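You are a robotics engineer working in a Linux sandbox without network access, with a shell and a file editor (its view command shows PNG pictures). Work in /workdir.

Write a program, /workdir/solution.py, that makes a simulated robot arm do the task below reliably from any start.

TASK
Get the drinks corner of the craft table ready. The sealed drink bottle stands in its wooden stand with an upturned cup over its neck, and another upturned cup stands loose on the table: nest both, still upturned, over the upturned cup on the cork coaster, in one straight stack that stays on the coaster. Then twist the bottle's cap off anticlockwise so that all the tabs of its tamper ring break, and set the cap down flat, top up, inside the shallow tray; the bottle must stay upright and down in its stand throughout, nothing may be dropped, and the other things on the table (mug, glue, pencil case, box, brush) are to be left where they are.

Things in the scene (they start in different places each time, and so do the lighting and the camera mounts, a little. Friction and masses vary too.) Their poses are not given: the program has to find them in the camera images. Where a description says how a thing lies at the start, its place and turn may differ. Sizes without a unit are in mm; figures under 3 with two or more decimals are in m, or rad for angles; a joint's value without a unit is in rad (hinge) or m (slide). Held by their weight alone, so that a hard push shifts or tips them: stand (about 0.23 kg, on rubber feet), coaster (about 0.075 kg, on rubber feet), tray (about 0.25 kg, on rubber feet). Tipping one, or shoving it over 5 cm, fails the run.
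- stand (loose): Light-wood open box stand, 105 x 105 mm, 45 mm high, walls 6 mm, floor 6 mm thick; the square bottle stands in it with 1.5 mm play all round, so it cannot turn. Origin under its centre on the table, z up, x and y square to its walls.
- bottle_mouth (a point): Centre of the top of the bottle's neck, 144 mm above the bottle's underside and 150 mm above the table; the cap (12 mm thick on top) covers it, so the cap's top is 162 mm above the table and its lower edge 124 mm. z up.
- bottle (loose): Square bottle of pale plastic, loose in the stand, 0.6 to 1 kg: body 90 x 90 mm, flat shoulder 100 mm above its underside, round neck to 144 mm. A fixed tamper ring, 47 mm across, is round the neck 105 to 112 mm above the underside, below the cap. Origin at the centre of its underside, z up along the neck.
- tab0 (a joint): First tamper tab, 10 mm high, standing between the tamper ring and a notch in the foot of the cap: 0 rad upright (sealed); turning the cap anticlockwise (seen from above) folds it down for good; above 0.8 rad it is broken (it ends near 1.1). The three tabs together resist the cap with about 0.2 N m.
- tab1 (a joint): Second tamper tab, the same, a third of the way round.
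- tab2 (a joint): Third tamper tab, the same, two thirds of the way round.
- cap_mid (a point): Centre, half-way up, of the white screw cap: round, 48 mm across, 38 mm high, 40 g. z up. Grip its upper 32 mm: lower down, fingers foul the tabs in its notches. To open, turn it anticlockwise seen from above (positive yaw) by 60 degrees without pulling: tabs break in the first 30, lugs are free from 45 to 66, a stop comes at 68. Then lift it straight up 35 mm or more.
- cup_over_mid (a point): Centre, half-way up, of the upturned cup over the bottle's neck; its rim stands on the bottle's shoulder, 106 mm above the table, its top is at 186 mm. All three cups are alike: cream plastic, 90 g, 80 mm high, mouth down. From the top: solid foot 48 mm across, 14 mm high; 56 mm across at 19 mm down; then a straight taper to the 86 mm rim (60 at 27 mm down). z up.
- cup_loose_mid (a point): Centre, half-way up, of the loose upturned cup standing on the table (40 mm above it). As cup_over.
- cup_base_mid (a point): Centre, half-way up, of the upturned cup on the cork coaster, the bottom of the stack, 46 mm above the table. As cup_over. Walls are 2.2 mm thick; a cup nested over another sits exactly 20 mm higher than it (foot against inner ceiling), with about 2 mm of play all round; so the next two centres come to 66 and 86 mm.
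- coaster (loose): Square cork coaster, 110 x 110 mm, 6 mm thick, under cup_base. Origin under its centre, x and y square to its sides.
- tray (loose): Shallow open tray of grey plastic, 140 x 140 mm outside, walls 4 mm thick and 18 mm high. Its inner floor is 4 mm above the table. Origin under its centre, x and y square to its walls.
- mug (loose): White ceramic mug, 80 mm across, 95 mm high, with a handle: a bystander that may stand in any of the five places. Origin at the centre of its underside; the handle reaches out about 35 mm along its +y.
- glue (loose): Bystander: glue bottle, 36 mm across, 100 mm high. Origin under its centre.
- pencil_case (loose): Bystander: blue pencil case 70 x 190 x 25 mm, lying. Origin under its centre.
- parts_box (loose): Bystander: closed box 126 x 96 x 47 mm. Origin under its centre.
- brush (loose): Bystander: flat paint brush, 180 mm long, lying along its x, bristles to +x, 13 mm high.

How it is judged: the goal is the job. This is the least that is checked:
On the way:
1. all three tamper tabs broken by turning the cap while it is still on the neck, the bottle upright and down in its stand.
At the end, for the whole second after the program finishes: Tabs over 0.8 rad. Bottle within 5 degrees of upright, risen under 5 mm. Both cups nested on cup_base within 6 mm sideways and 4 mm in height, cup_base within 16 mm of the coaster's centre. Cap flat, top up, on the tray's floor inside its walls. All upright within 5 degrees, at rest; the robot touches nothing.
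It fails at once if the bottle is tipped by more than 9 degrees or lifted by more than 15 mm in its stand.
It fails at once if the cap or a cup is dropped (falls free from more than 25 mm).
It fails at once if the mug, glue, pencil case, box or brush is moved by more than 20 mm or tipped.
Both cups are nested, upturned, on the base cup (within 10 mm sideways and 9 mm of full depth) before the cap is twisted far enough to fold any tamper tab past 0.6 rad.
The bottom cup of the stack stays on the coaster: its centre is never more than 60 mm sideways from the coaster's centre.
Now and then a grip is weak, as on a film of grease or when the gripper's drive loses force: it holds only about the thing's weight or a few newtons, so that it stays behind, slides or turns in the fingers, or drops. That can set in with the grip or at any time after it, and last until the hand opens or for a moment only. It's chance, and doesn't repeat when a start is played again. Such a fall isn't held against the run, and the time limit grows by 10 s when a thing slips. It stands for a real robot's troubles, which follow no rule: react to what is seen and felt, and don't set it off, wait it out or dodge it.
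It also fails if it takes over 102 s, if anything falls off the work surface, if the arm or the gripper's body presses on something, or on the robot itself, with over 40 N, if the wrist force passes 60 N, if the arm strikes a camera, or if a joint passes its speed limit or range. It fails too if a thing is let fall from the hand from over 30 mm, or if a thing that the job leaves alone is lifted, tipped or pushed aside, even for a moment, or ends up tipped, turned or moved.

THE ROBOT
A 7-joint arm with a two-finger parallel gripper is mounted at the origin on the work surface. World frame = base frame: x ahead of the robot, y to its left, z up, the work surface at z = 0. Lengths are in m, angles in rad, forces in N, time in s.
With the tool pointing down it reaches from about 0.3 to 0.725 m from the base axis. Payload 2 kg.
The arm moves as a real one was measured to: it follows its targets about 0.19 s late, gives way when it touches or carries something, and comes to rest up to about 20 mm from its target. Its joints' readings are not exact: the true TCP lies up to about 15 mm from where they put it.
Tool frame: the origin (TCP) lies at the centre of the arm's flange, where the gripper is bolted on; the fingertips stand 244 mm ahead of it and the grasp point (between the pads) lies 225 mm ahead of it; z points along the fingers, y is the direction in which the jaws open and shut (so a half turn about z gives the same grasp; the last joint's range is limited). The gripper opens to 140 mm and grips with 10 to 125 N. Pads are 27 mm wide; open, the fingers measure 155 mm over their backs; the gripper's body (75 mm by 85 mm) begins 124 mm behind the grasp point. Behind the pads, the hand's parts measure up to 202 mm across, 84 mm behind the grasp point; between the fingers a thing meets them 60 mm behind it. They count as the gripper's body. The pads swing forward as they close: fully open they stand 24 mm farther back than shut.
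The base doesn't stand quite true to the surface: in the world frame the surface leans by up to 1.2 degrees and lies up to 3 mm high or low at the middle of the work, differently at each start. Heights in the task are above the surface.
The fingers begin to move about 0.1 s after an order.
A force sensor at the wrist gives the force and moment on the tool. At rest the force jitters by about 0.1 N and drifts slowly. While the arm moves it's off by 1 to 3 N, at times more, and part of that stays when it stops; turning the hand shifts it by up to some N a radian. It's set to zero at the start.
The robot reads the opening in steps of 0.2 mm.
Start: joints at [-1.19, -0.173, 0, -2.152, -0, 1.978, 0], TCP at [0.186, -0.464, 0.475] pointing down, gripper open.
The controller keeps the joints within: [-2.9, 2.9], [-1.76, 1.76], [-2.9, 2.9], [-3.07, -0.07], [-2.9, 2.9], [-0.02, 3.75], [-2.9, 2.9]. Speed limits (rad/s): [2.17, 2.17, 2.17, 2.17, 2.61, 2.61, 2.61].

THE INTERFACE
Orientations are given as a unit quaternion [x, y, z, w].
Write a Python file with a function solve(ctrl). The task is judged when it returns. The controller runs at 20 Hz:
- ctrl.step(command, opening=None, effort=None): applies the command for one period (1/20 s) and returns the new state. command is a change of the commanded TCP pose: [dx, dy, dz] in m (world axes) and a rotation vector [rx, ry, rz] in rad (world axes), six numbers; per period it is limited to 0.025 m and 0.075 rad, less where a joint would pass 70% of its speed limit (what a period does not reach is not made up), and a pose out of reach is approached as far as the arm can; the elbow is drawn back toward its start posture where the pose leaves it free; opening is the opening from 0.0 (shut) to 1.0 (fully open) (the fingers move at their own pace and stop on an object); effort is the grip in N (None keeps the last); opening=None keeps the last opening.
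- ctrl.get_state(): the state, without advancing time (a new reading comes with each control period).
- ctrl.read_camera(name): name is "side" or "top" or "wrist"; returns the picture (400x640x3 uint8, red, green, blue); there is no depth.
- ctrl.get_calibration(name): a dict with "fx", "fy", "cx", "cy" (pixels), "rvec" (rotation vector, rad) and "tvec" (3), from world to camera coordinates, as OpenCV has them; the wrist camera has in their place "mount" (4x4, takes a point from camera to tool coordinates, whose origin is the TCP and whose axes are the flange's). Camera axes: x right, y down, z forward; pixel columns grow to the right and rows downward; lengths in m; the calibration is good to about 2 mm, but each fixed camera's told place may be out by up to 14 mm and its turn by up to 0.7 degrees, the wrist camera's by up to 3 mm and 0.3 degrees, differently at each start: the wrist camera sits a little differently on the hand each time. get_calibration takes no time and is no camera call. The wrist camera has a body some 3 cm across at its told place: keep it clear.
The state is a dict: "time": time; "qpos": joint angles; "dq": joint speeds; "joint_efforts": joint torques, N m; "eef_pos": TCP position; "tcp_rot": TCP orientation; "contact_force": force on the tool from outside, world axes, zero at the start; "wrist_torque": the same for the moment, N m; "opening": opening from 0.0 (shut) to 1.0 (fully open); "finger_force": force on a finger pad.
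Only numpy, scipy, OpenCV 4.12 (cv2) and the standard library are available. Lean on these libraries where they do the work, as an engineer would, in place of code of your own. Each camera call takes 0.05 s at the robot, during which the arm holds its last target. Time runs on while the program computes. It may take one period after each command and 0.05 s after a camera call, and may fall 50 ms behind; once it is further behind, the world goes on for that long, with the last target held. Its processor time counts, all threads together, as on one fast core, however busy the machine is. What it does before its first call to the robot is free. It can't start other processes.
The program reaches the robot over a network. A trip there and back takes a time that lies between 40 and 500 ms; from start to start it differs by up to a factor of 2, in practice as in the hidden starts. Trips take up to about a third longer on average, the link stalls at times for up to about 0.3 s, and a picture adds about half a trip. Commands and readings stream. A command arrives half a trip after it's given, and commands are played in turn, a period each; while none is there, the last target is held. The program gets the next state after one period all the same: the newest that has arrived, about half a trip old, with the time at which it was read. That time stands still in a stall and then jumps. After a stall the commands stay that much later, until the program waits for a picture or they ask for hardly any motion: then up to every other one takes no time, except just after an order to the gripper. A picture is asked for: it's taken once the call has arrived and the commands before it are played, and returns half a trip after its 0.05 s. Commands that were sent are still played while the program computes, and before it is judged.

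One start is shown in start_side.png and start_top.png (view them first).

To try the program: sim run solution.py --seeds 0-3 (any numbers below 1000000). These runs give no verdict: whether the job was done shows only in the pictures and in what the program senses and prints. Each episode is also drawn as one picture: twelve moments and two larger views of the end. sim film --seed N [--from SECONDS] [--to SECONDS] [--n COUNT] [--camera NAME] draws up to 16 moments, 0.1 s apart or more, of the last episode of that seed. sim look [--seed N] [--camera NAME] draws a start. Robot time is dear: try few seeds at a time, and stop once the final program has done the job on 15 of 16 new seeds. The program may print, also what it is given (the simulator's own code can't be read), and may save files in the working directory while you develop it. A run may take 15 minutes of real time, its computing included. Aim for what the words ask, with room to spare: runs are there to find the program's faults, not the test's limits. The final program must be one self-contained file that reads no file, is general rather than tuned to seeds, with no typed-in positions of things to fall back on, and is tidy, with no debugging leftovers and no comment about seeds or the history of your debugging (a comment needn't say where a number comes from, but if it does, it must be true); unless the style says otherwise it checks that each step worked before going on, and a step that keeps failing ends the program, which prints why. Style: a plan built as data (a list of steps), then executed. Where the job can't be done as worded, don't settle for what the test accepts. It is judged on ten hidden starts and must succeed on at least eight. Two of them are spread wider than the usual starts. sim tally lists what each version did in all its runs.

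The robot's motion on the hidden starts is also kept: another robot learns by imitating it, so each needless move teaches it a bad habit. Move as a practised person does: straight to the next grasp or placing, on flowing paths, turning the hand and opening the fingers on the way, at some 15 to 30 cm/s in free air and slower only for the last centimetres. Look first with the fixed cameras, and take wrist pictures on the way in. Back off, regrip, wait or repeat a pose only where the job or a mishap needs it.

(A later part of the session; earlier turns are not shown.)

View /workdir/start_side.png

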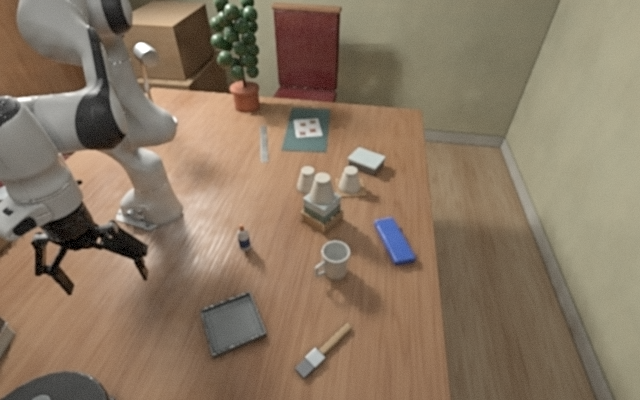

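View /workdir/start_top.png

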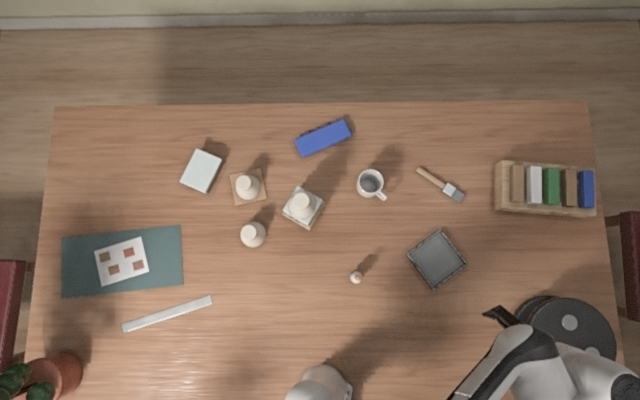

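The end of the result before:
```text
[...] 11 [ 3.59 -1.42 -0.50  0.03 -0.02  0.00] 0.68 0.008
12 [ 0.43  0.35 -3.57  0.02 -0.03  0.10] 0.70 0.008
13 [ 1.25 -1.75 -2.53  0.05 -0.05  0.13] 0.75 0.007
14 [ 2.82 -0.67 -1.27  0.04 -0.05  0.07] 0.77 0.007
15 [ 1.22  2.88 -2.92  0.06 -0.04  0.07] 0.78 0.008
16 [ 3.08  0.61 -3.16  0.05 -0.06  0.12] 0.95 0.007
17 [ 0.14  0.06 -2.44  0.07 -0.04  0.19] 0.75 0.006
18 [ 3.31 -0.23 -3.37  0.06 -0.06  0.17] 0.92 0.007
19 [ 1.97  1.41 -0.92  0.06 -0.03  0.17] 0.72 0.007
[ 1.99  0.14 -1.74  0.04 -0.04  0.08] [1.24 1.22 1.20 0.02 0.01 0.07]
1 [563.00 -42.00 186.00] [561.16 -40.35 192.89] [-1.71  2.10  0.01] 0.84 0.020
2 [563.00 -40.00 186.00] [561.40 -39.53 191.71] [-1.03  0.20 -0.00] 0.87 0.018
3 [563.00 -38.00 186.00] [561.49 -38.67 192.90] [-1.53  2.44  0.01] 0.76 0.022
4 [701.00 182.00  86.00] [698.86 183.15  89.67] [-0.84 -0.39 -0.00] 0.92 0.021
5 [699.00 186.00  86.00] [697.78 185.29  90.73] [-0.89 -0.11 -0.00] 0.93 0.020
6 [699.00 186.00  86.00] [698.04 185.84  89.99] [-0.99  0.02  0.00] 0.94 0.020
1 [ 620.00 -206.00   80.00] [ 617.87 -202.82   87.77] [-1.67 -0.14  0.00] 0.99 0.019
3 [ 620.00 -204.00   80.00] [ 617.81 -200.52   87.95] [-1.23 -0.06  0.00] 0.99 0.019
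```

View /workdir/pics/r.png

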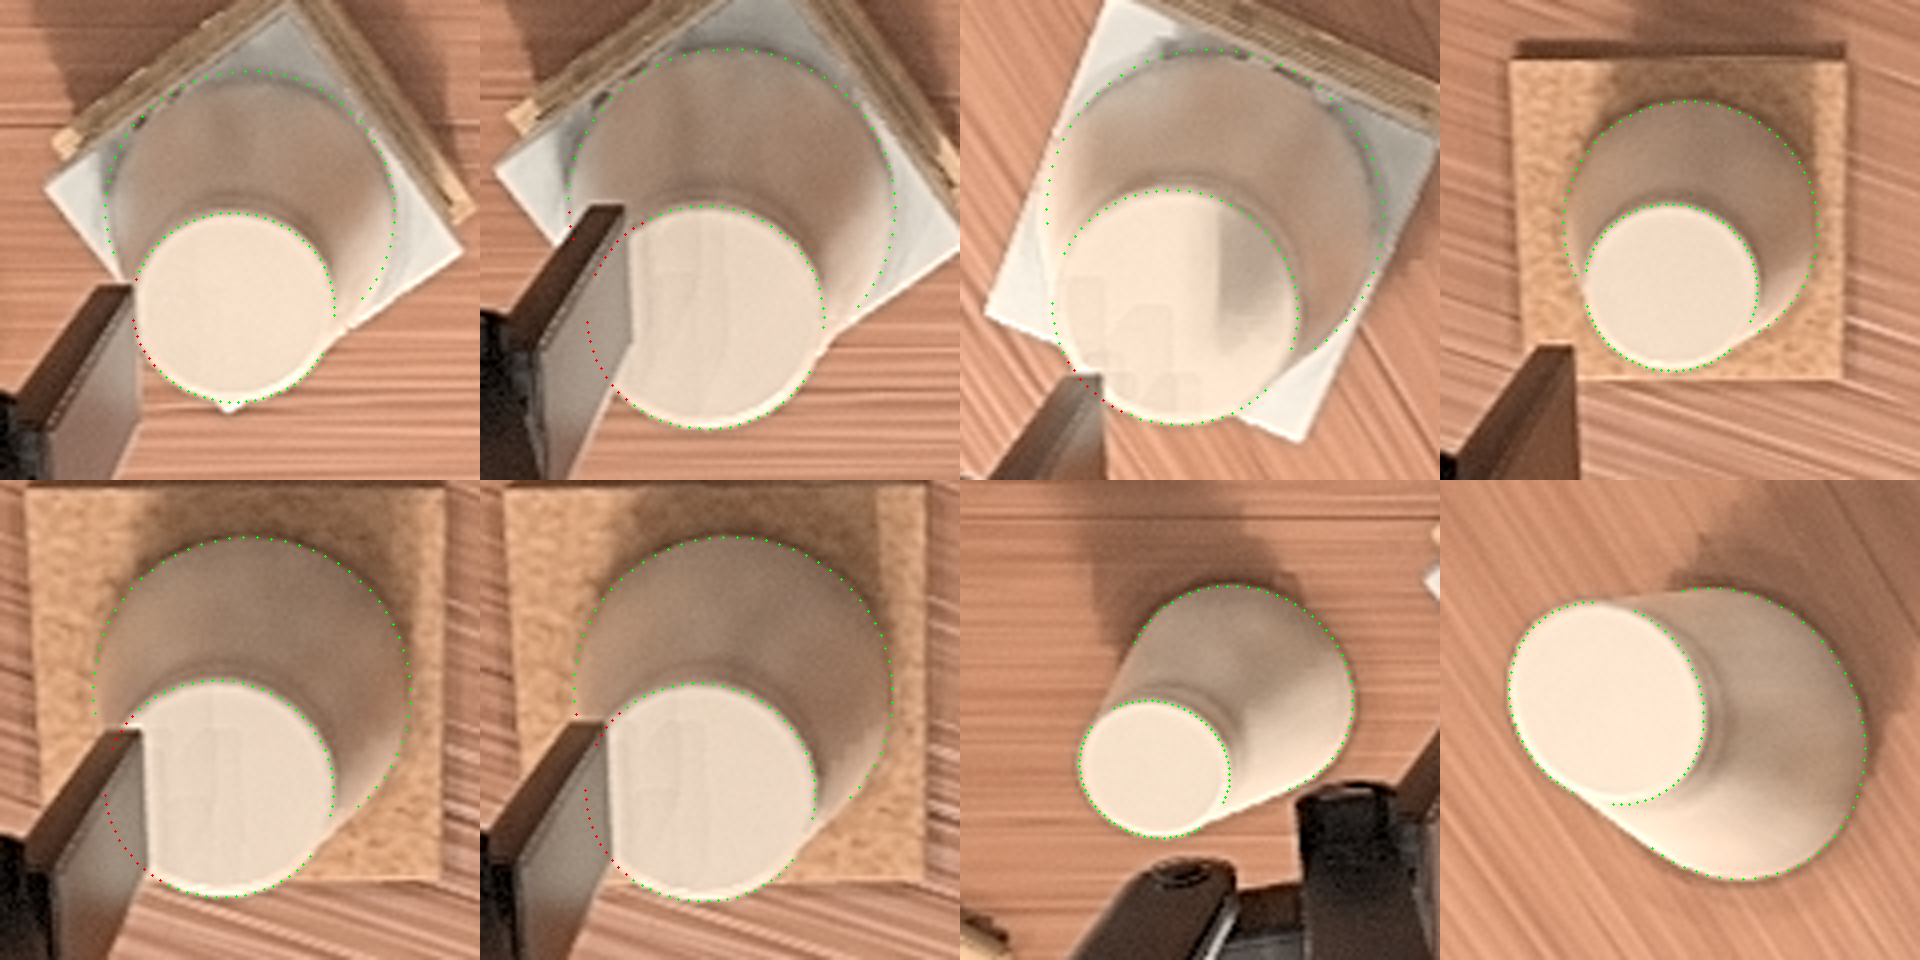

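```bash
cd /workdir; cat > dev/p4_arm.py <<'E'

# ---------------------------------------------------------------- the arm

PERIOD = 0.05
# Modified Denavit-Hartenberg rows (a, d, alpha), the last one ending at the flange.
LINKS = ((0, 0.333, 0), (0, 0, -np.pi / 2), (0, 0.316, np.pi / 2), (0.0825, 0, np.pi / 2),
         (-0.0825, 0.384, -np.pi / 2), (0, 0, np.pi / 2), (0.088, 0.107, np.pi / 2))
# Approximate model of the arm's compliance and dry friction, used for feed-forward.
JOINT_STIFFNESS = np.diag([40.0, 30, 50, 25, 35, 25, 10])
TOOL_STIFFNESS = np.diag([750.0, 750, 750, 15, 15, 15])
JOINT_FRICTION = np.array([0.7, 1.2, 0.7, 1.0, 0.7, 0.55, 0.45])
ELBOW_RETURN = 0.04


def jacobian(joints):
    frame, axes, origins = np.eye(4), [], []
    for (a, d, alpha), angle in zip(LINKS, joints):
        ca, sa, c, s = np.cos(alpha), np.sin(alpha), np.cos(angle), np.sin(angle)
        frame = frame @ np.array([[c, -s, 0, a], [s * ca, c * ca, -sa, -d * sa],
                                  [s * sa, c * sa, ca, d * ca], [0, 0, 0, 1]])
        axes.append(frame[:3, 2])
        origins.append(frame[:3, 3])
    return np.vstack([np.cross(axes, frame[:3, 3] - np.array(origins)).T, np.transpose(axes)])


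def pointing_down(yaw, axis):
    """Tool orientation with the fingers against `axis` and tool x turned to `yaw`."""
    return Rotation.from_rotvec(np.cross(UP, axis)) * Rotation.from_euler("xz", [np.pi, yaw])


class Arm:
    """Steers the point midway between the fingertips along smooth paths.

    The target sent is the wanted pose, plus a lead that overcomes the joints' friction,
    plus a slowly learnt trim for the sag and whatever else is left.
    """

    def __init__(self, ctrl):
        self.ctrl = ctrl
        self.state = ctrl.get_state()
        self.goal, self.yaw, self.axis = self.point, self.felt_yaw, UP
        self.sent = self.state["eef_pos"], self.turn
        self.wanted = self.sent
        self.in_flight = deque([np.r_[self.goal, self.yaw]] * 4, maxlen=4)
        self.expected = self.in_flight[0]
        self.sliding = np.zeros(7)
        self.trim = np.zeros(6)
        self.forces = deque([self.state["contact_force"]], maxlen=8)
        self.order = None, None

    @property
    def turn(self):
        return Rotation.from_quat(self.state["tcp_rot"])

    @property
    def point(self):
        return self.state["eef_pos"] + self.turn.apply(GRIP_REACH * UP)

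    @property
    def felt_yaw(self):
        x, y, _ = self.turn.apply([1, 0, 0])
        return np.arctan2(y, x)

    @property
    def gap(self):
        return self.state["opening"] * FULL_GAP

    def fingers(self, gap, effort=None):
        """Order for the gripper, sent with the next period's command."""
        self.order = gap / FULL_GAP, effort

    def _expect(self):
        """Advance a lag model of where the readings should be by now; returns its speed."""
        self.in_flight.append(np.r_[self.goal, self.yaw])
        change = 0.24 * (self.in_flight[0] - self.expected)
        self.expected = self.expected + change
        return change / PERIOD

    def _learn_trim(self, velocity):
        """Integrate the error, leaving out what a wrongly guessed lag would add to it."""
        shift = self.expected[:3] - self.point
        tilt = (pointing_down(self.felt_yaw, self.axis) * self.turn.inv()).as_rotvec()
        speed = np.linalg.norm(velocity[:3])
        shift -= velocity[:3] * (shift @ velocity[:3]) / (speed ** 2 + 0.005 ** 2)
        yaw_miss = (self.expected[3] - self.felt_yaw + np.pi) % (2 * np.pi) - np.pi
        tilt[2] = yaw_miss / (1 + (velocity[3] / 0.02) ** 2)
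        gain = 1.6 * PERIOD / (1 + (speed / 0.15) ** 2)
        self.trim += gain * np.r_[np.clip(shift, -0.008, 0.008), np.clip(tilt, -0.03, 0.03)]
        self.trim = np.clip(self.trim, -np.repeat([0.04, 0.08], 3), np.repeat([0.04, 0.08], 3))

    def _friction_lead(self, place, turn):
        joints = self.state["qpos"]
        jac = jacobian(joints)
        inverse = np.linalg.pinv(jac)
        motion = inverse @ np.r_[place - self.wanted[0], (turn * self.wanted[1].inv()).as_rotvec()]
        motion -= ELBOW_RETURN * joints[2] * (np.eye(7) - inverse @ jac)[:, 2]
        self.sliding = np.clip(self.sliding + motion / 0.002, -1, 1)
        self.wanted = place, turn
        stiffness = JOINT_STIFFNESS + jac.T @ TOOL_STIFFNESS @ jac
        return jac @ np.linalg.solve(stiffness, JOINT_FRICTION * self.sliding)

    def tick(self, free=True):
        """One control period. `free` is False while the hand bears on something."""
        velocity = self._expect()
        if free:
            self._learn_trim(velocity)
        turn = pointing_down(self.yaw, self.axis)
        lead = self._friction_lead(self.goal - turn.apply(GRIP_REACH * UP), turn)
        turn = Rotation.from_rotvec(self.trim[3:]) * turn
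        place = self.goal + self.trim[:3] - turn.apply(GRIP_REACH * UP) + lead[:3]
        turn = Rotation.from_rotvec(lead[3:]) * turn
        shift, spin = place - self.sent[0], (turn * self.sent[1].inv()).as_rotvec()
        shift *= 0.024 / max(0.024, np.linalg.norm(shift))
        spin *= 0.070 / max(0.070, np.linalg.norm(spin))
        self.sent = self.sent[0] + shift, Rotation.from_rotvec(spin) * self.sent[1]
        self.state = self.ctrl.step(np.r_[shift, spin], *self.order)
        self.order = None, None
        self.forces.append(self.state["contact_force"])

    def follow(self, legs, yaw=None, axis=None, ease=0.4, free=True, until=None):
        """Run through `legs`, pairs of (point, speed), turning on the way, with corners
        and both ends rounded over `ease` seconds. Returns True if `until()` cut it short."""
        yaw = self.yaw if yaw is None else yaw
        axis = self.axis if axis is None else axis
        points = np.array([self.goal] + [point for point, _ in legs])
        spans = np.linalg.norm(np.diff(points, axis=0), axis=1) / [speed for _, speed in legs] + 1e-4
        spans *= max(1, abs(yaw - self.yaw) / 0.9 / spans.sum())
        times = np.r_[0, np.cumsum(spans)]
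        share = times[:, None] / times[-1]
        knots = np.hstack([points, (1 - share) * np.r_[self.yaw, self.axis] + share * np.r_[yaw, axis]])
        window = np.hanning(round(ease / PERIOD) + 2)[1:-1]
        clock = np.arange(2 - len(window), np.ceil(times[-1] / PERIOD) + len(window)) * PERIOD
        path = np.column_stack([np.convolve(np.interp(clock, times, column), window / window.sum(), "valid")
                                for column in knots.T])
        for row in path:
            self.goal, self.yaw, self.axis = row[:3], row[3], unit(row[4:])
            self.tick(free)
            if until and until():
                return True
        return False

    def wait(self, seconds, until=None, free=True):
        """Hold the goal for at most `seconds`. Returns True as soon as `until()` holds."""
        for _ in range(round(seconds / PERIOD)):
            self.tick(free)
            if until and until():
                return True
        return False

    def settle(self, tolerance, seconds):
        def arrived():
            return np.linalg.norm(self.point - self.goal) < tolerance
        return arrived() or self.wait(seconds, arrived)

    def picture(self, name):
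        """A picture, and the flange's place and turn at about the time it was taken."""
        before = self.state
        image = self.ctrl.read_camera(name)
        self.state = self.ctrl.get_state()
        for _ in range(round((self.state["time"] - before["time"]) / PERIOD)):
            self._expect()
        place = 0.3 * before["eef_pos"] + 0.7 * self.state["eef_pos"]
        turn = Rotation.from_quat([before["tcp_rot"], self.state["tcp_rot"]]).mean([0.3, 0.7])
        return image, place, turn

E
cat > dev/exp2.py <<'E'
import pickle
exec(open('/workdir/dev/p1_head.py').read()+open('/workdir/dev/p3_wrist.py').read()+open('/workdir/dev/p4_arm.py').read())
def solve(ctrl):
    np.set_printoptions(precision=1,suppress=True,linewidth=200,floatmode='fixed')
    a=Arm(ctrl); log=[]; t0=a.tick
    def tick(free=True):
        t0(free); log.append((a.goal.copy(),a.yaw,a.axis.copy(),a.expected.copy(),a.trim.copy(),a.state))
    a.tick=tick
    cam=calibrate_on_pads(a.picture('wrist')[0],Camera.from_calibration(ctrl.get_calibration('wrist')))
    def look(g):
        im,p,R=a.picture('wrist'); R=R.as_matrix(); v=View(im,cam.moved(R,p)); gap=a.gap
        for sg in (1,-1):
            v.hide(np.array([[x,sg*y,z] for x in (-.0135,.0135) for y in (gap/2,gap/2+.0075) for z in (.15,fingertip_reach(gap))])@R.T+p)
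        o=round_outline(CUP); P=v.search(o,Pose(np.array(g)),.055)
        P,q=v.fit(o,P,[.01,.01,.015,.03,.03,1e-4]); print(len(log),'look',P.top*1e3,np.degrees(P.turn.as_rotvec()),'%.2f'%q,'yaw %.2f'%a.yaw,'tool',(P.top-p)@R*1e3); return P
    g=np.array([.603,-.167,.08])
    a.fingers(.084)
    a.follow([(g+[-.02,-.02,.12],.25),(g+.05*UP,.15)],yaw=-.3,ease=.5); a.settle(.008,.5); P=look(g)
    a.follow([(P.top+.02*UP,.1)],axis=P.axis); a.wait(2); P=look(P.top)
    for y in (-1.87,1.27,-.3):
        a.follow([(a.goal,.1)],yaw=y); a.wait(.7); look(P.top)
    a.follow([(P.top-.01*UP,.08)]); a.wait(.7); look(P.top)
    a.follow([(P.top+.02*UP,.08)]); a.fingers(0); a.wait(.8)
    f0=np.mean(a.forces,0)
    a.follow([(P.top-.01*UP,.01)],until=lambda:a.state['contact_force'][2]-f0[2]>3)
    print('touch: tip',(a.state['eef_pos']+a.turn.apply(.244*UP))*1e3)
    a.follow([(P.top+.03*UP,.08)]); a.wait(.3)
    pickle.dump(log,open('/workdir/data/exp2.pkl','wb'))
E
sim run dev/exp2.py --seeds 1
cat > dev/an4.py <<'E'
import pickle
exec(open('/workdir/dev/p1_head.py').read()+open('/workdir/dev/p4_arm.py').read())
np.set_printoptions(precision=1,suppress=True,linewidth=200,floatmode='fixed')
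for i,(g,y,ax,ex,tr,s) in enumerate(pickle.load(open('/workdir/data/exp2.pkl','rb'))):
    if i%3==0 and not 150<i<270:
        R=Rotation.from_quat(s['tcp_rot']); p=s['eef_pos']+R.apply(GRIP_REACH*UP)
        print(i,'%.2f'%s['time'],g*1e3,'p-goal',(p-g)*1e3,'p-exp',(p-ex[:3])*1e3,'rot',np.degrees((R*pointing_down(ex[3],ax).inv()).as_rotvec()),'trim',tr[:3]*1e3,np.degrees(tr[3:]),'F',s['contact_force'])
E
python3 dev/an4.py
```

```text
seed 1: ran (25.69 s)
  peaks (forces smoothed over 0.04 s; joint_speed as a share of its limit): {'wrist_N': 3.67, 'joint_speed': 0.34}
  printed:
    60 look [ 616.7 -200.7   88.4] [-1.7  0.2 -0.0] 0.97 yaw -0.30 tool [ 26.4  26.7 280.5]
    116 look [ 617.8 -198.5   84.7] [-1.4  0.6  0.0] 0.98 yaw -0.30 tool [ -3.4  -3.0 267.0]
    172 look [ 616.3 -197.4   86.7] [-1.6  0.4  0.0] 0.99 yaw -1.87 tool [ -4.3   0.0 264.9]
    263 look [ 617.5 -197.7   85.6] [-1.4  0.4 -0.0] 0.92 yaw 1.27 tool [  5.0  -0.3 264.2]
    319 look [ 617.7 -197.9   84.9] [-1.4  0.7 -0.0] 0.96 yaw -0.30 tool [ -4.2  -4.8 266.6]
    349 look [ 617.6 -197.3   86.0] [-1.4  0.5 -0.0] 0.99 yaw -0.30 tool [  2.5  -0.3 231.8]
    touch: tip [ 616.1 -197.3   88.8]
seed 1 drawn, picture: /workdir/pics/film_22_1.png
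1 run
0 0.23 [ 185.7 -463.5  231.0] p-goal [-0.1 -0.1  0.0] p-exp [-0.0 -0.0  0.0] rot [ 0.2  0.1 -0.0] trim [ 0.0  0.0 -0.0] [-0.0 -0.0 -0.0] F [ 0.0 -0.2  0.0]
3 0.38 [ 191.5 -459.5  230.5] p-goal [-5.9 -4.1  0.5] p-exp [-0.0 -0.0  0.0] rot [ 0.2  0.1 -0.0] trim [ 0.0  0.0 -0.0] [-0.1 -0.0  0.0] F [ 0.0  0.1 -0.1]
6 0.52 [ 212.0 -445.2  228.9] p-goal [-26.1 -19.3   1.3] p-exp [-1.7 -2.3 -0.6] rot [ 0.0  0.0 -0.2] trim [0.0 0.0 0.0] [-0.1 -0.0  0.0] F [-0.3  0.0  0.0]
9 0.64 [ 241.9 -424.4  226.6] p-goal [-55.2 -39.7   1.8] p-exp [-10.9  -8.8  -1.7] rot [-0.0 -0.0 -1.1] trim [-0.1  0.2  0.3] [-0.1 -0.0  0.0] F [-0.6 -0.3 -0.2]
12 0.83 [ 272.6 -403.0  224.2] p-goal [-69.8 -51.7   1.4] p-exp [-14.9 -13.5  -2.9] rot [ 0.1 -0.2 -1.4] trim [-0.1  0.3  0.6] [-0.1 -0.0  0.0] F [-1.6 -0.8  0.1]
15 0.98 [ 303.3 -381.6  221.8] p-goal [-71.0 -54.5   2.0] p-exp [-11.5 -13.0  -2.7] rot [ 0.1 -0.2 -1.2] trim [-0.2  0.5  1.0] [-0.1 -0.0  0.0] F [-0.1 -0.6  0.1]
18 1.13 [ 334.0 -360.3  219.4] p-goal [-67.8 -52.4   2.9] p-exp [-6.3 -9.5 -1.9] rot [ 0.0 -0.2 -0.9] trim [-0.4  0.8  1.2] [-0.1 -0.0  0.0] F [-0.2  0.4 -0.1]
21 1.28 [ 364.8 -338.9  217.0] p-goal [-67.1 -50.4   3.7] p-exp [-4.6 -6.9 -1.2] rot [-0.1 -0.1 -0.8] trim [-0.5  1.0  1.3] [-0.1  0.0  0.0] F [0.6 0.7 0.4]
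24 1.41 [ 395.5 -317.5  214.6] p-goal [-73.6 -52.8   4.9] p-exp [-10.8  -9.1   0.0] rot [-0.2 -0.1 -1.3] trim [-0.6  1.1  1.4] [-0.1  0.0  0.0] F [ 0.9  0.3 -0.4]
27 1.57 [ 426.2 -296.1  212.2] p-goal [-73.8 -48.4   6.7] p-exp [-10.8  -4.6   1.8] rot [-0.5 -0.2 -1.0] trim [-0.6  1.1  1.4] [-0.1  0.0  0.0] F [ 0.2  1.1 -0.1]
30 1.73 [ 456.9 -274.8  209.8] p-goal [-76.0 -45.4   5.3] p-exp [-12.9  -1.5   0.3] rot [-0.5 -0.1 -0.8] trim [-0.5  1.0  1.4] [-0.1  0.0  0.0] F [-0.1  1.2 -0.3]
33 1.87 [ 487.6 -253.4  207.4] p-goal [-79.5 -47.9   5.3] p-exp [-16.4  -4.0   0.4] rot [-0.2 -0.1 -1.2] trim [-0.3  0.6  1.4] [-0.0  0.0  0.0] F [0.2 0.7 1.7]
36 2.03 [ 518.3 -232.0  205.0] p-goal [-75.0 -44.4   4.9] p-exp [-11.8  -0.5  -0.1] rot [ 0.3 -0.4 -0.9] trim [-0.1  0.3  1.5] [-0.0  0.1  0.0] F [ 0.5  1.0 -0.1]
39 2.17 [ 548.8 -210.8  202.5] p-goal [-76.9 -46.4   5.2] p-exp [-14.0  -2.6   0.1] rot [ 0.2 -0.3 -1.0] trim [ 0.2 -0.0  1.5] [-0.0  0.1  0.0] F [ 1.4  1.6 -0.3]
42 2.33 [ 574.3 -192.7  196.1] p-goal [-70.1 -44.2   8.9] p-exp [-12.4  -3.7  -0.1] rot [-0.3 -0.3 -0.8] trim [ 0.4 -0.3  1.6] [-0.0  0.1  0.0] F [0.7 0.7 0.2]
45 2.48 [ 587.8 -182.0  180.9] p-goal [-53.3 -35.8  21.7] p-exp [-10.9  -4.8   1.3] rot [-0.5 -0.6 -0.9] trim [ 0.5 -0.5  1.7] [-0.0  0.1  0.0] F [ 0.8  0.9 -0.2]
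48 2.62 [ 594.3 -175.7  160.5] p-goal [-31.4 -23.8  37.9] p-exp [-4.7 -2.5  5.9] rot [-0.5 -0.9 -1.0] trim [ 0.6 -0.6  1.7] [0.0 0.2 0.0] F [1.9 1.6 1.5]
51 2.78 [ 599.7 -170.3  141.6] p-goal [-17.8 -12.2  43.5] p-exp [0.2 3.4 7.4] rot [-0.3 -0.5 -0.9] trim [ 0.4 -0.9  1.3] [0.1 0.3 0.0] F [1.4 2.2 1.6]
54 2.93 [ 602.5 -167.5  131.6] p-goal [-13.8  -7.0  33.9] p-exp [-2.2  3.5  5.3] rot [-0.1 -0.0 -1.0] trim [ 0.3 -1.6  0.9] [0.1 0.3 0.0] F [0.3 1.6 0.7]
57 3.07 [ 603.0 -167.0  130.0] p-goal [-8.5 -3.6 17.8] p-exp [-2.7  1.8  2.5] rot [ 0.1  0.1 -0.9] trim [ 0.4 -2.2  0.7] [0.1 0.3 0.0] F [ 0.4  1.4 -0.1]
60 3.50 [ 603.0 -167.1  129.9] p-goal [-2.1 -0.4 -6.3] p-exp [-1.4  0.1 -8.1] rot [0.3 0.3 0.1] trim [ 1.0 -2.4  0.9] [0.1 0.3 0.0] F [ 0.7  1.7 -0.0]
63 3.65 [ 604.5 -170.7  127.6] p-goal [-3.4  2.7 -4.1] p-exp [-1.6 -0.7 -7.2] rot [0.4 0.3 0.0] trim [ 1.7 -2.0  1.9] [-0.0  0.2  0.0] F [ 0.9  1.8 -0.2]
66 3.82 [ 608.7 -180.9  121.1] p-goal [-7.2 12.4  2.6] p-exp [-1.9 -0.1 -5.8] rot [ 0.8  0.2 -0.0] trim [ 2.4 -2.3  2.9] [-0.2  0.1  0.0] F [ 0.9  2.1 -0.9]
69 3.95 [ 613.4 -192.5  113.6] p-goal [-9.3 21.2 11.9] p-exp [-1.5  2.4 -0.4] rot [ 1.1 -0.1 -0.0] trim [ 2.9 -2.7  3.7] [-0.4  0.1  0.0] F [ 0.5  1.7 -0.1]
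72 4.11 [ 616.3 -199.6  109.1] p-goal [-8.7 21.3 15.3] p-exp [-1.7  4.3  4.3] rot [ 1.0 -0.2 -0.1] trim [ 2.9 -2.7  3.8] [-0.7  0.2  0.0] F [1.3 2.3 0.0]
75 4.26 [ 616.7 -200.7  108.4] p-goal [-5.7 11.3 10.2] p-exp [-1.9  1.9  4.1] rot [ 0.4  0.0 -0.1] trim [ 2.9 -2.5  3.5] [-0.8  0.2  0.1] F [0.9 1.0 0.4]
78 4.41 [ 616.7 -200.7  108.4] p-goal [-2.1  2.2  2.8] p-exp [-0.4 -2.0  0.1] rot [-0.1  0.2 -0.2] trim [ 3.1 -2.2  3.1] [-0.9  0.2  0.1] F [0.6 1.1 0.2]
81 4.56 [ 616.7 -200.7  108.4] p-goal [ 0.3  0.1 -1.3] p-exp [ 1.0 -1.7 -2.5] rot [-0.1  0.3 -0.2] trim [ 3.2 -2.1  3.1] [-0.9  0.1  0.1] F [ 1.0  1.4 -0.4]
84 4.70 [ 616.7 -200.7  108.4] p-goal [ 1.3  0.5 -1.5] p-exp [ 1.6 -0.3 -2.0] rot [-0.2  0.3 -0.1] trim [ 3.1 -2.2  3.4] [-0.8  0.1  0.2] F [ 0.6  1.4 -0.1]
87 4.84 [ 616.7 -200.7  108.4] p-goal [ 2.0  0.5 -1.2] p-exp [ 2.2  0.1 -1.5] rot [-0.4  0.2 -0.1] trim [ 2.7 -2.4  3.8] [-0.8 -0.0  0.2] F [0.9 1.7 0.2]
90 5.02 [ 616.7 -200.7  108.4] p-goal [ 2.2 -0.6 -1.4] p-exp [ 2.3 -0.8 -1.5] rot [-0.6  0.2  0.0] trim [ 2.2 -2.4  4.1] [-0.6 -0.1  0.2] F [0.8 1.4 0.3]
93 5.15 [ 616.7 -200.7  108.4] p-goal [ 2.3 -1.3 -1.5] p-exp [ 2.3 -1.4 -1.5] rot [-0.6  0.2  0.1] trim [ 1.6 -2.2  4.4] [-0.5 -0.1  0.2] F [0.8 1.7 0.5]
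96 5.30 [ 616.7 -200.7  108.4] p-goal [ 2.4 -1.7 -1.6] p-exp [ 2.4 -1.7 -1.7] rot [-0.5  0.1  0.1] trim [ 1.1 -1.8  4.8] [-0.3 -0.2  0.2] F [0.8 1.7 0.3]
99 5.44 [ 616.7 -200.7  108.4] p-goal [ 2.4 -1.8 -1.8] p-exp [ 2.4 -1.8 -1.8] rot [-0.4  0.1  0.1] trim [ 0.5 -1.4  5.2] [-0.2 -0.2  0.2] F [0.9 1.6 0.6]
102 5.60 [ 616.7 -200.7  108.4] p-goal [ 2.4 -1.7 -1.7] p-exp [ 2.4 -1.7 -1.7] rot [-0.3  0.1  0.1] trim [-0.1 -1.0  5.6] [-0.1 -0.2  0.1] F [0.5 1.8 0.3]
105 5.76 [ 616.7 -200.7  108.4] p-goal [ 2.7 -1.6 -0.9] p-exp [ 2.7 -1.6 -0.9] rot [-0.1 -0.0  0.1] trim [-0.7 -0.6  6.0] [-0.1 -0.2  0.1] F [0.6 1.7 0.3]
108 5.91 [ 616.7 -200.7  108.4] p-goal [ 3.0 -1.4  0.0] p-exp [ 3.0 -1.4  0.0] rot [-0.1 -0.1  0.0] trim [-1.3 -0.2  6.1] [-0.1 -0.2  0.1] F [0.5 1.7 0.1]
111 6.07 [ 616.7 -200.7  108.4] p-goal [ 3.2 -1.3  0.7] p-exp [ 3.2 -1.3  0.7] rot [-0.0 -0.2  0.0] trim [-2.1  0.1  6.1] [-0.0 -0.1  0.1] F [0.6 1.5 0.1]
114 6.22 [ 616.7 -200.7  108.4] p-goal [ 3.4 -1.1  1.0] p-exp [ 3.4 -1.1  1.0] rot [-0.0 -0.2  0.0] trim [-2.9  0.4  5.9] [-0.0 -0.1  0.1] F [0.4 1.7 0.1]
117 6.63 [ 616.7 -200.7  108.4] p-goal [ 3.4 -0.9  1.2] p-exp [ 3.4 -0.9  1.2] rot [-0.0 -0.2  0.0] trim [-3.7  0.7  5.6] [-0.0 -0.0  0.1] F [0.4 1.7 0.0]
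120 6.78 [ 616.7 -200.7  108.4] p-goal [ 3.4 -0.9  1.2] p-exp [ 3.4 -0.9  1.2] rot [-0.0 -0.2  0.1] trim [-4.5  0.9  5.3] [-0.0  0.0  0.1] F [0.4 1.7 0.0]
123 6.94 [ 616.7 -200.7  108.4] p-goal [ 3.2 -1.4  1.1] p-exp [ 3.2 -1.4  1.1] rot [-0.0 -0.2  1.4] trim [-5.3  1.1  5.0] [-0.0  0.1  0.1] F [0.8 2.0 0.1]
126 7.09 [ 616.7 -200.7  108.4] p-goal [ 2.5 -1.9  0.8] p-exp [ 2.5 -1.9  0.8] rot [ 0.0 -0.1  3.0] trim [-6.1  1.5  4.8] [-0.0  0.1  0.1] F [ 0.8  1.5 -0.0]
129 7.24 [ 616.7 -200.7  108.4] p-goal [ 1.4 -1.9  0.5] p-exp [ 1.4 -1.9  0.5] rot [-0.0  0.0  3.2] trim [-6.6  1.9  4.6] [-0.0  0.2  0.1] F [ 0.7  1.0 -0.4]
132 7.37 [ 616.7 -200.7  108.4] p-goal [ 0.5 -1.5  0.2] p-exp [ 0.5 -1.5  0.2] rot [-0.1  0.2  4.3] trim [-6.8  2.4  4.5] [-0.0  0.2  0.1] F [0.5 0.8 0.5]
135 7.53 [ 616.7 -200.7  108.4] p-goal [-0.6 -0.9  0.1] p-exp [-0.6 -0.9  0.1] rot [-0.1  0.3  3.7] trim [-6.9  2.7  4.5] [0.0 0.2 0.1] F [ 0.2  0.7 -0.0]
138 7.68 [ 616.7 -200.7  108.4] p-goal [-1.4 -0.5  0.1] p-exp [-1.4 -0.5  0.1] rot [-0.2  0.3  3.2] trim [-6.7  2.9  4.5] [0.1 0.1 0.1] F [ 0.8 -0.0  0.3]
141 7.83 [ 616.7 -200.7  108.4] p-goal [-1.8 -0.4  0.1] p-exp [-1.8 -0.4  0.1] rot [-0.2  0.3  3.1] trim [-6.3  3.0  4.4] [0.1 0.1 0.1] F [-0.0  0.8  0.3]
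144 7.97 [ 616.7 -200.7  108.4] p-goal [-1.8 -0.4  0.2] p-exp [-1.8 -0.4  0.2] rot [-0.2  0.4  3.5] trim [-5.8  3.1  4.4] [0.2 0.0 0.1] F [0.8 0.4 0.4]
147 8.13 [ 616.7 -200.7  108.4] p-goal [-1.8 -0.4  0.3] p-exp [-1.8 -0.4  0.3] rot [-0.2  0.3  3.1] trim [-5.4  3.2  4.4] [ 0.2 -0.1  0.1] F [0.5 0.4 0.1]
150 8.28 [ 616.7 -200.7  108.4] p-goal [-1.8 -0.4  0.5] p-exp [-1.8 -0.4  0.5] rot [-0.2  0.3  3.5] trim [-5.0  3.3  4.3] [ 0.3 -0.1  0.1] F [-0.6 -0.1  0.2]
270 14.86 [ 616.7 -200.7  108.4] p-goal [-0.8 -2.1 -1.1] p-exp [-0.8 -2.1 -1.1] rot [-0.1  0.1  0.9] trim [ 5.2 -4.0  5.2] [-0.7 -0.9 -0.0] F [-0.9  3.6 -0.0]
273 15.00 [ 616.7 -200.7  108.4] p-goal [-0.9 -2.4 -1.3] p-exp [-0.9 -2.4 -1.3] rot [-0.0  0.2  2.4] trim [ 5.4 -3.5  5.5] [-0.7 -1.0 -0.0] F [-0.5  2.7  0.2]
276 15.15 [ 616.7 -200.7  108.4] p-goal [-0.4 -2.1 -1.4] p-exp [-0.4 -2.1 -1.4] rot [-0.0  0.2  3.3] trim [ 5.6 -2.9  5.8] [-0.7 -1.0 -0.0] F [-0.9  2.8 -0.1]
279 15.31 [ 616.7 -200.7  108.4] p-goal [ 0.9 -1.6 -1.4] p-exp [ 0.9 -1.6 -1.4] rot [-0.1  0.0  2.8] trim [ 5.6 -2.5  6.1] [-0.6 -1.0 -0.0] F [-0.7  3.5 -0.6]
282 15.46 [ 616.7 -200.7  108.4] p-goal [ 2.3 -1.2 -1.1] p-exp [ 2.3 -1.2 -1.1] rot [-0.1 -0.2  2.7] trim [ 5.3 -2.1  6.5] [-0.6 -1.0 -0.0] F [-0.3  2.9  0.1]
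285 15.61 [ 616.7 -200.7  108.4] p-goal [ 3.5 -1.1 -0.6] p-exp [ 3.5 -1.1 -0.6] rot [-0.2 -0.3  2.6] trim [ 4.7 -1.8  6.7] [-0.6 -0.9 -0.0] F [-0.2  3.0 -0.4]
288 15.75 [ 616.7 -200.7  108.4] p-goal [ 4.1 -1.1 -0.1] p-exp [ 4.1 -1.1 -0.1] rot [-0.3 -0.4  3.0] trim [ 3.8 -1.6  6.8] [-0.5 -0.8 -0.0] F [-0.1  3.6 -0.6]
291 15.89 [ 616.7 -200.7  108.4] p-goal [ 4.3 -1.2  0.4] p-exp [ 4.3 -1.2  0.4] rot [-0.3 -0.5  3.7] trim [ 2.8 -1.3  6.8] [-0.5 -0.7 -0.0] F [ 0.1  2.8 -0.6]
294 16.02 [ 616.7 -200.7  108.4] p-goal [ 4.3 -1.3  0.6] p-exp [ 4.3 -1.3  0.6] rot [-0.3 -0.4  4.7] trim [ 1.8 -1.0  6.7] [-0.4 -0.5 -0.0] F [0.0 2.6 0.2]
297 16.20 [ 616.7 -200.7  108.4] p-goal [ 4.3 -1.6  0.8] p-exp [ 4.3 -1.6  0.8] rot [-0.3 -0.5  3.4] trim [ 0.7 -0.7  6.5] [-0.3 -0.4 -0.0] F [-0.0  2.6  0.1]
300 16.35 [ 616.7 -200.7  108.4] p-goal [ 4.2 -1.8  0.9] p-exp [ 4.2 -1.8  0.9] rot [-0.4 -0.5  3.4] trim [-0.3 -0.3  6.3] [-0.2 -0.2 -0.0] F [ 0.4  1.8 -0.1]
303 16.48 [ 616.7 -200.7  108.4] p-goal [ 4.2 -2.0  1.1] p-exp [ 4.2 -2.0  1.1] rot [-0.4 -0.5  3.9] trim [-1.3  0.2  6.1] [-0.2 -0.1 -0.0] F [ 0.4  1.7 -0.3]
306 16.63 [ 616.7 -200.7  108.4] p-goal [ 4.2 -2.2  1.3] p-exp [ 4.2 -2.2  1.3] rot [-0.4 -0.5  1.9] trim [-2.3  0.7  5.8] [-0.1  0.1 -0.0] F [ 0.8  2.0 -0.2]
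309 16.80 [ 616.7 -200.7  108.4] p-goal [ 4.2 -2.2  1.3] p-exp [ 4.2 -2.2  1.3] rot [-0.4 -0.6 -0.1] trim [-3.3  1.2  5.5] [ 0.0  0.2 -0.0] F [ 0.6  1.5 -0.1]
312 16.94 [ 616.7 -200.7  108.4] p-goal [ 4.2 -2.3  1.3] p-exp [ 4.2 -2.3  1.3] rot [-0.4 -0.6 -0.0] trim [-4.4  1.8  5.1] [ 0.1  0.3 -0.0] F [0.7 1.6 0.1]
315 17.09 [ 616.7 -200.7  108.4] p-goal [ 4.2 -2.3  1.4] p-exp [ 4.2 -2.3  1.4] rot [-0.4 -0.6  0.2] trim [-5.4  2.3  4.8] [ 0.2  0.5 -0.0] F [ 0.6  1.4 -0.1]
318 17.24 [ 616.7 -200.7  108.4] p-goal [ 4.2 -2.3  1.4] p-exp [ 4.2 -2.3  1.4] rot [-0.4 -0.6  0.4] trim [-6.4  2.9  4.5] [ 0.4  0.6 -0.1] F [ 0.7  1.7 -0.1]
321 17.71 [ 616.8 -200.6  106.7] p-goal [ 2.6 -1.9  2.6] p-exp [ 2.6 -1.8  0.9] rot [-0.4 -0.3  0.4] trim [-7.1  3.3  4.3] [ 0.4  0.7 -0.2] F [ 0.7  1.7 -0.2]
324 17.83 [ 617.1 -200.0   98.3] p-goal [ 2.3 -2.5 11.0] p-exp [ 2.6 -1.8  1.4] rot [-0.4 -0.3  0.4] trim [-7.7  3.8  4.1] [ 0.5  0.8 -0.3] F [ 0.7  1.8 -0.1]
327 18.00 [ 617.4 -199.3   86.5] p-goal [ 0.5 -2.8 21.4] p-exp [ 1.0 -1.7  3.9] rot [-0.3 -0.1  0.3] trim [-8.2  4.2  4.1] [ 0.6  0.9 -0.4] F [0.9 1.6 0.7]
330 18.13 [ 617.7 -198.7   77.3] p-goal [-5.0 -2.0 25.3] p-exp [-4.4 -0.8  6.6] rot [-0.1  0.5  0.2] trim [-8.1  4.4  4.1] [ 0.7  0.8 -0.4] F [0.9 1.7 0.4]
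333 18.27 [ 617.8 -198.5   74.7] p-goal [-8.4 -1.2 19.7] p-exp [-8.0 -0.4  7.7] rot [-0.0  0.8  0.1] trim [-6.9  4.4  4.1] [ 0.7  0.7 -0.5] F [1.0 1.4 0.4]
336 18.45 [ 617.8 -198.5   74.7] p-goal [-9.3 -0.0  6.3] p-exp [-9.1  0.4  0.8] rot [0.0 1.0 0.0] trim [-5.2  4.4  4.1] [ 0.7  0.5 -0.5] F [ 0.2  1.7 -0.3]
339 18.60 [ 617.8 -198.5   74.7] p-goal [-8.4  0.7  0.4] p-exp [-8.3  0.9 -2.0] rot [ 0.0  1.0 -0.0] trim [-3.3  4.2  4.2] [ 0.7  0.3 -0.5] F [ 0.7  1.6 -0.5]
342 18.76 [ 617.8 -198.5   74.7] p-goal [-6.7  1.0 -0.0] p-exp [-6.7  1.1 -1.1] rot [-0.0  0.8  0.0] trim [-1.4  4.0  4.3] [ 0.7  0.1 -0.5] F [ 1.1  1.2 -0.1]
345 18.88 [ 617.8 -198.5   74.7] p-goal [-5.4  1.2  0.2] p-exp [-5.4  1.2 -0.2] rot [-0.1  0.6  0.0] trim [0.1 3.7 4.4] [ 0.7 -0.1 -0.5] F [0.9 1.2 0.1]
348 19.04 [ 617.8 -198.5   74.7] p-goal [-3.9  1.3  0.6] p-exp [-3.9  1.3  0.4] rot [-0.1  0.3  0.0] trim [1.2 3.5 4.4] [ 0.7 -0.2 -0.5] F [ 0.8  1.0 -0.1]
351 19.46 [ 617.8 -198.5   76.4] p-goal [-2.1  1.0 -0.8] p-exp [-2.1  1.0  0.9] rot [-0.1  0.0  0.0] trim [1.8 3.2 4.2] [ 0.8 -0.2 -0.5] F [ 1.1  1.2 -0.1]
354 19.62 [ 617.8 -198.5   84.8] p-goal [-2.0  1.0 -9.1] p-exp [-2.0  1.0  0.4] rot [-0.1 -0.0  0.0] trim [2.2 3.0 4.0] [ 0.8 -0.2 -0.5] F [ 0.9  1.2 -0.1]
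357 19.77 [ 617.8 -198.5   96.3] p-goal [ -1.6   1.0 -20.2] p-exp [-1.6  1.0 -2.9] rot [-0.1 -0.0  0.0] trim [2.7 2.7 4.0] [ 0.8 -0.2 -0.5] F [ 0.9  0.9 -0.9]
360 19.92 [ 617.8 -198.5  103.5] p-goal [  0.3   0.5 -23.2] p-exp [ 0.3  0.5 -6.7] rot [-0.1 -0.1 -0.0] trim [3.0 2.5 4.1] [ 0.8 -0.2 -0.5] F [ 0.8  1.3 -0.3]
363 20.07 [ 617.8 -198.5  104.7] p-goal [  2.7  -0.2 -15.6] p-exp [ 2.7 -0.2 -6.4] rot [-0.0 -0.1 -0.0] trim [2.7 2.5 4.1] [ 0.8 -0.2 -0.5] F [ 0.1  1.3 -0.2]
366 20.20 [ 617.8 -198.5  104.7] p-goal [ 4.1 -0.6 -6.7] p-exp [ 4.1 -0.6 -2.5] rot [ 0.0 -0.1 -0.1] trim [1.9 2.6 4.1] [ 0.8 -0.2 -0.5] F [0.7 2.0 0.8]
369 20.37 [ 617.8 -198.5  104.7] p-goal [ 4.3 -0.7 -0.9] p-exp [ 4.3 -0.7  0.9] rot [ 0.0 -0.2 -0.1] trim [0.9 2.7 4.1] [ 0.8 -0.1 -0.5] F [ 0.8  1.5 -0.2]
372 20.51 [ 617.8 -198.5  104.7] p-goal [ 3.8 -0.5 -0.7] p-exp [ 3.8 -0.5  0.1] rot [ 0.1 -0.2 -0.1] trim [-0.1  2.9  4.1] [ 0.8 -0.1 -0.5] F [ 1.1  1.6 -0.3]
375 20.67 [ 617.8 -198.5  104.7] p-goal [ 3.5 -0.4 -0.8] p-exp [ 3.5 -0.4 -0.5] rot [ 0.1 -0.1 -0.1] trim [-1.0  3.0  4.1] [ 0.8 -0.0 -0.4] F [ 1.0  1.3 -0.3]
378 20.82 [ 617.8 -198.5  104.7] p-goal [ 3.2 -0.3 -0.9] p-exp [ 3.2 -0.3 -0.8] rot [ 0.2 -0.1 -0.1] trim [-1.8  3.1  4.3] [ 0.8 -0.0 -0.4] F [ 0.9  1.1 -0.0]
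381 20.96 [ 617.8 -198.5  104.6] p-goal [ 3.0 -0.1 -0.9] p-exp [ 3.0 -0.1 -0.9] rot [ 0.2 -0.1 -0.1] trim [-2.5  3.2  4.5] [ 0.7  0.0 -0.4] F [ 0.9  1.3 -0.3]
384 21.11 [ 617.8 -198.5  103.9] p-goal [ 2.9  0.0 -0.2] p-exp [ 2.9  0.0 -1.0] rot [ 0.2 -0.0 -0.1] trim [-3.3  3.2  4.7] [ 0.7  0.0 -0.3] F [ 0.8  1.1 -0.1]
387 21.26 [ 617.8 -198.5  102.4] p-goal [2.9 0.1 1.2] p-exp [ 2.9  0.1 -0.7] rot [ 0.2 -0.0 -0.1] trim [-4.0  3.2  4.9] [ 0.6  0.0 -0.3] F [ 1.0  1.2 -0.2]
390 21.40 [ 617.8 -198.5  100.9] p-goal [2.9 0.2 2.7] p-exp [2.9 0.2 0.1] rot [ 0.2 -0.0 -0.1] trim [-4.7  3.1  4.9] [ 0.6  0.0 -0.3] F [ 1.0  1.3 -0.1]
393 21.56 [ 617.8 -198.5   99.4] p-goal [2.3 0.3 3.6] p-exp [2.3 0.3 0.8] rot [ 0.3  0.0 -0.1] trim [-5.3  3.1  4.9] [ 0.5  0.0 -0.2] F [1.2 1.2 0.2]
396 21.72 [ 617.8 -198.5   97.9] p-goal [0.8 0.7 2.8] p-exp [ 0.8  0.7 -0.2] rot [ 0.3  0.1 -0.1] trim [-5.7  3.0  4.8] [ 0.4  0.0 -0.2] F [0.8 1.3 0.3]
399 21.87 [ 617.8 -198.5   96.4] p-goal [-0.4  1.1  1.5] p-exp [-0.4  1.1 -1.5] rot [ 0.3  0.2 -0.1] trim [-5.8  2.8  4.8] [ 0.4 -0.0 -0.2] F [0.7 1.3 0.3]
402 22.02 [ 617.8 -198.5   94.9] p-goal [-1.0  1.4  1.1] p-exp [-1.0  1.4 -2.0] rot [ 0.3  0.1 -0.1] trim [-5.7  2.5  4.9] [ 0.3 -0.1 -0.1] F [ 0.6  1.5 -0.2]
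405 22.18 [ 617.8 -198.5   93.4] p-goal [-1.2  1.6  1.1] p-exp [-1.2  1.6 -1.9] rot [ 0.3  0.1 -0.1] trim [-5.4  2.1  5.0] [ 0.2 -0.1 -0.1] F [ 0.8  1.6 -0.1]
408 22.32 [ 617.8 -198.5   91.9] p-goal [-1.3  1.7  1.5] p-exp [-1.3  1.7 -1.6] rot [ 0.3  0.0 -0.1] trim [-5.1  1.8  5.0] [ 0.1 -0.1 -0.1] F [ 0.8  1.6 -0.1]
411 22.47 [ 617.8 -198.5   90.4] p-goal [-1.4  1.7  2.0] p-exp [-1.4  1.7 -1.1] rot [ 0.3 -0.0 -0.1] trim [-4.8  1.4  5.1] [ 0.1 -0.1 -0.1] F [0.7 1.5 0.4]
414 22.62 [ 617.8 -198.5   88.9] p-goal [-1.5  1.5  2.6] p-exp [-1.5  1.5 -0.5] rot [ 0.2 -0.1 -0.0] trim [-4.5  1.0  5.1] [-0.0 -0.1 -0.1] F [0.8 1.7 0.5]
417 22.77 [ 617.8 -198.5   87.4] p-goal [-1.7  1.3  3.3] p-exp [-1.7  1.3  0.2] rot [ 0.1 -0.1  0.0] trim [-4.1  0.6  5.1] [-0.1 -0.1 -0.0] F [0.9 1.6 0.5]
420 22.92 [ 617.8 -198.5   85.9] p-goal [-1.7  1.2  4.6] p-exp [-1.7  1.2  1.5] rot [ 0.1 -0.1  0.1] trim [-3.7  0.3  5.0] [-0.1 -0.0 -0.1] F [0.6 1.9 2.1]
423 23.07 [ 617.8 -198.5   84.4] p-goal [-1.7  1.2  6.1] p-exp [-1.7  1.2  3.0] rot [ 0.1 -0.1  0.1] trim [-3.3  0.0  4.9] [-0.1 -0.0 -0.1] F [0.4 2.3 2.5]
426 23.23 [ 617.8 -198.5   83.5] p-goal [-1.7  1.2  7.0] p-exp [-1.7  1.2  4.5] rot [ 0.0 -0.1  0.1] trim [-2.9 -0.2  4.7] [-0.1 -0.0 -0.1] F [0.4 2.2 3.0]
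429 23.37 [ 617.8 -198.5   87.1] p-goal [-1.7  1.2  3.3] p-exp [-1.7  1.2  5.8] rot [ 0.0 -0.1  0.1] trim [-2.5 -0.5  4.4] [-0.1  0.0 -0.1] F [0.2 2.1 3.7]
432 23.49 [ 617.8 -198.5   97.4] p-goal [-1.7  1.2 -7.0] p-exp [-1.7  1.2  5.2] rot [ 0.0 -0.1  0.1] trim [-2.1 -0.8  3.6] [-0.1  0.0 -0.2] F [0.2 2.2 4.0]
435 23.65 [ 617.8 -198.5  108.6] p-goal [ -1.6   1.2 -18.1] p-exp [-1.6  1.2  0.2] rot [ 0.0 -0.1  0.1] trim [-1.7 -1.1  3.6] [-0.1  0.1 -0.2] F [0.0 2.1 2.9]
438 23.82 [ 617.8 -198.5  114.2] p-goal [ -1.4   0.9 -22.4] p-exp [-1.4  0.9 -7.2] rot [ 0.0 -0.1  0.1] trim [-1.4 -1.3  3.6] [-0.1  0.1 -0.2] F [ 0.9  1.3 -0.2]
441 23.96 [ 617.8 -198.5  114.7] p-goal [ -0.3   0.3 -16.3] p-exp [-0.3  0.3 -8.5] rot [0.0 0.0 0.1] trim [-1.1 -1.5  3.7] [-0.1  0.1 -0.2] F [ 1.2  1.8 -0.7]
444 24.09 [ 617.8 -198.5  114.7] p-goal [ 0.9 -0.2 -7.3] p-exp [ 0.9 -0.2 -3.9] rot [-0.0 -0.1  0.0] trim [-1.1 -1.5  3.7] [-0.1  0.1 -0.2] F [0.7 1.5 0.1]
```

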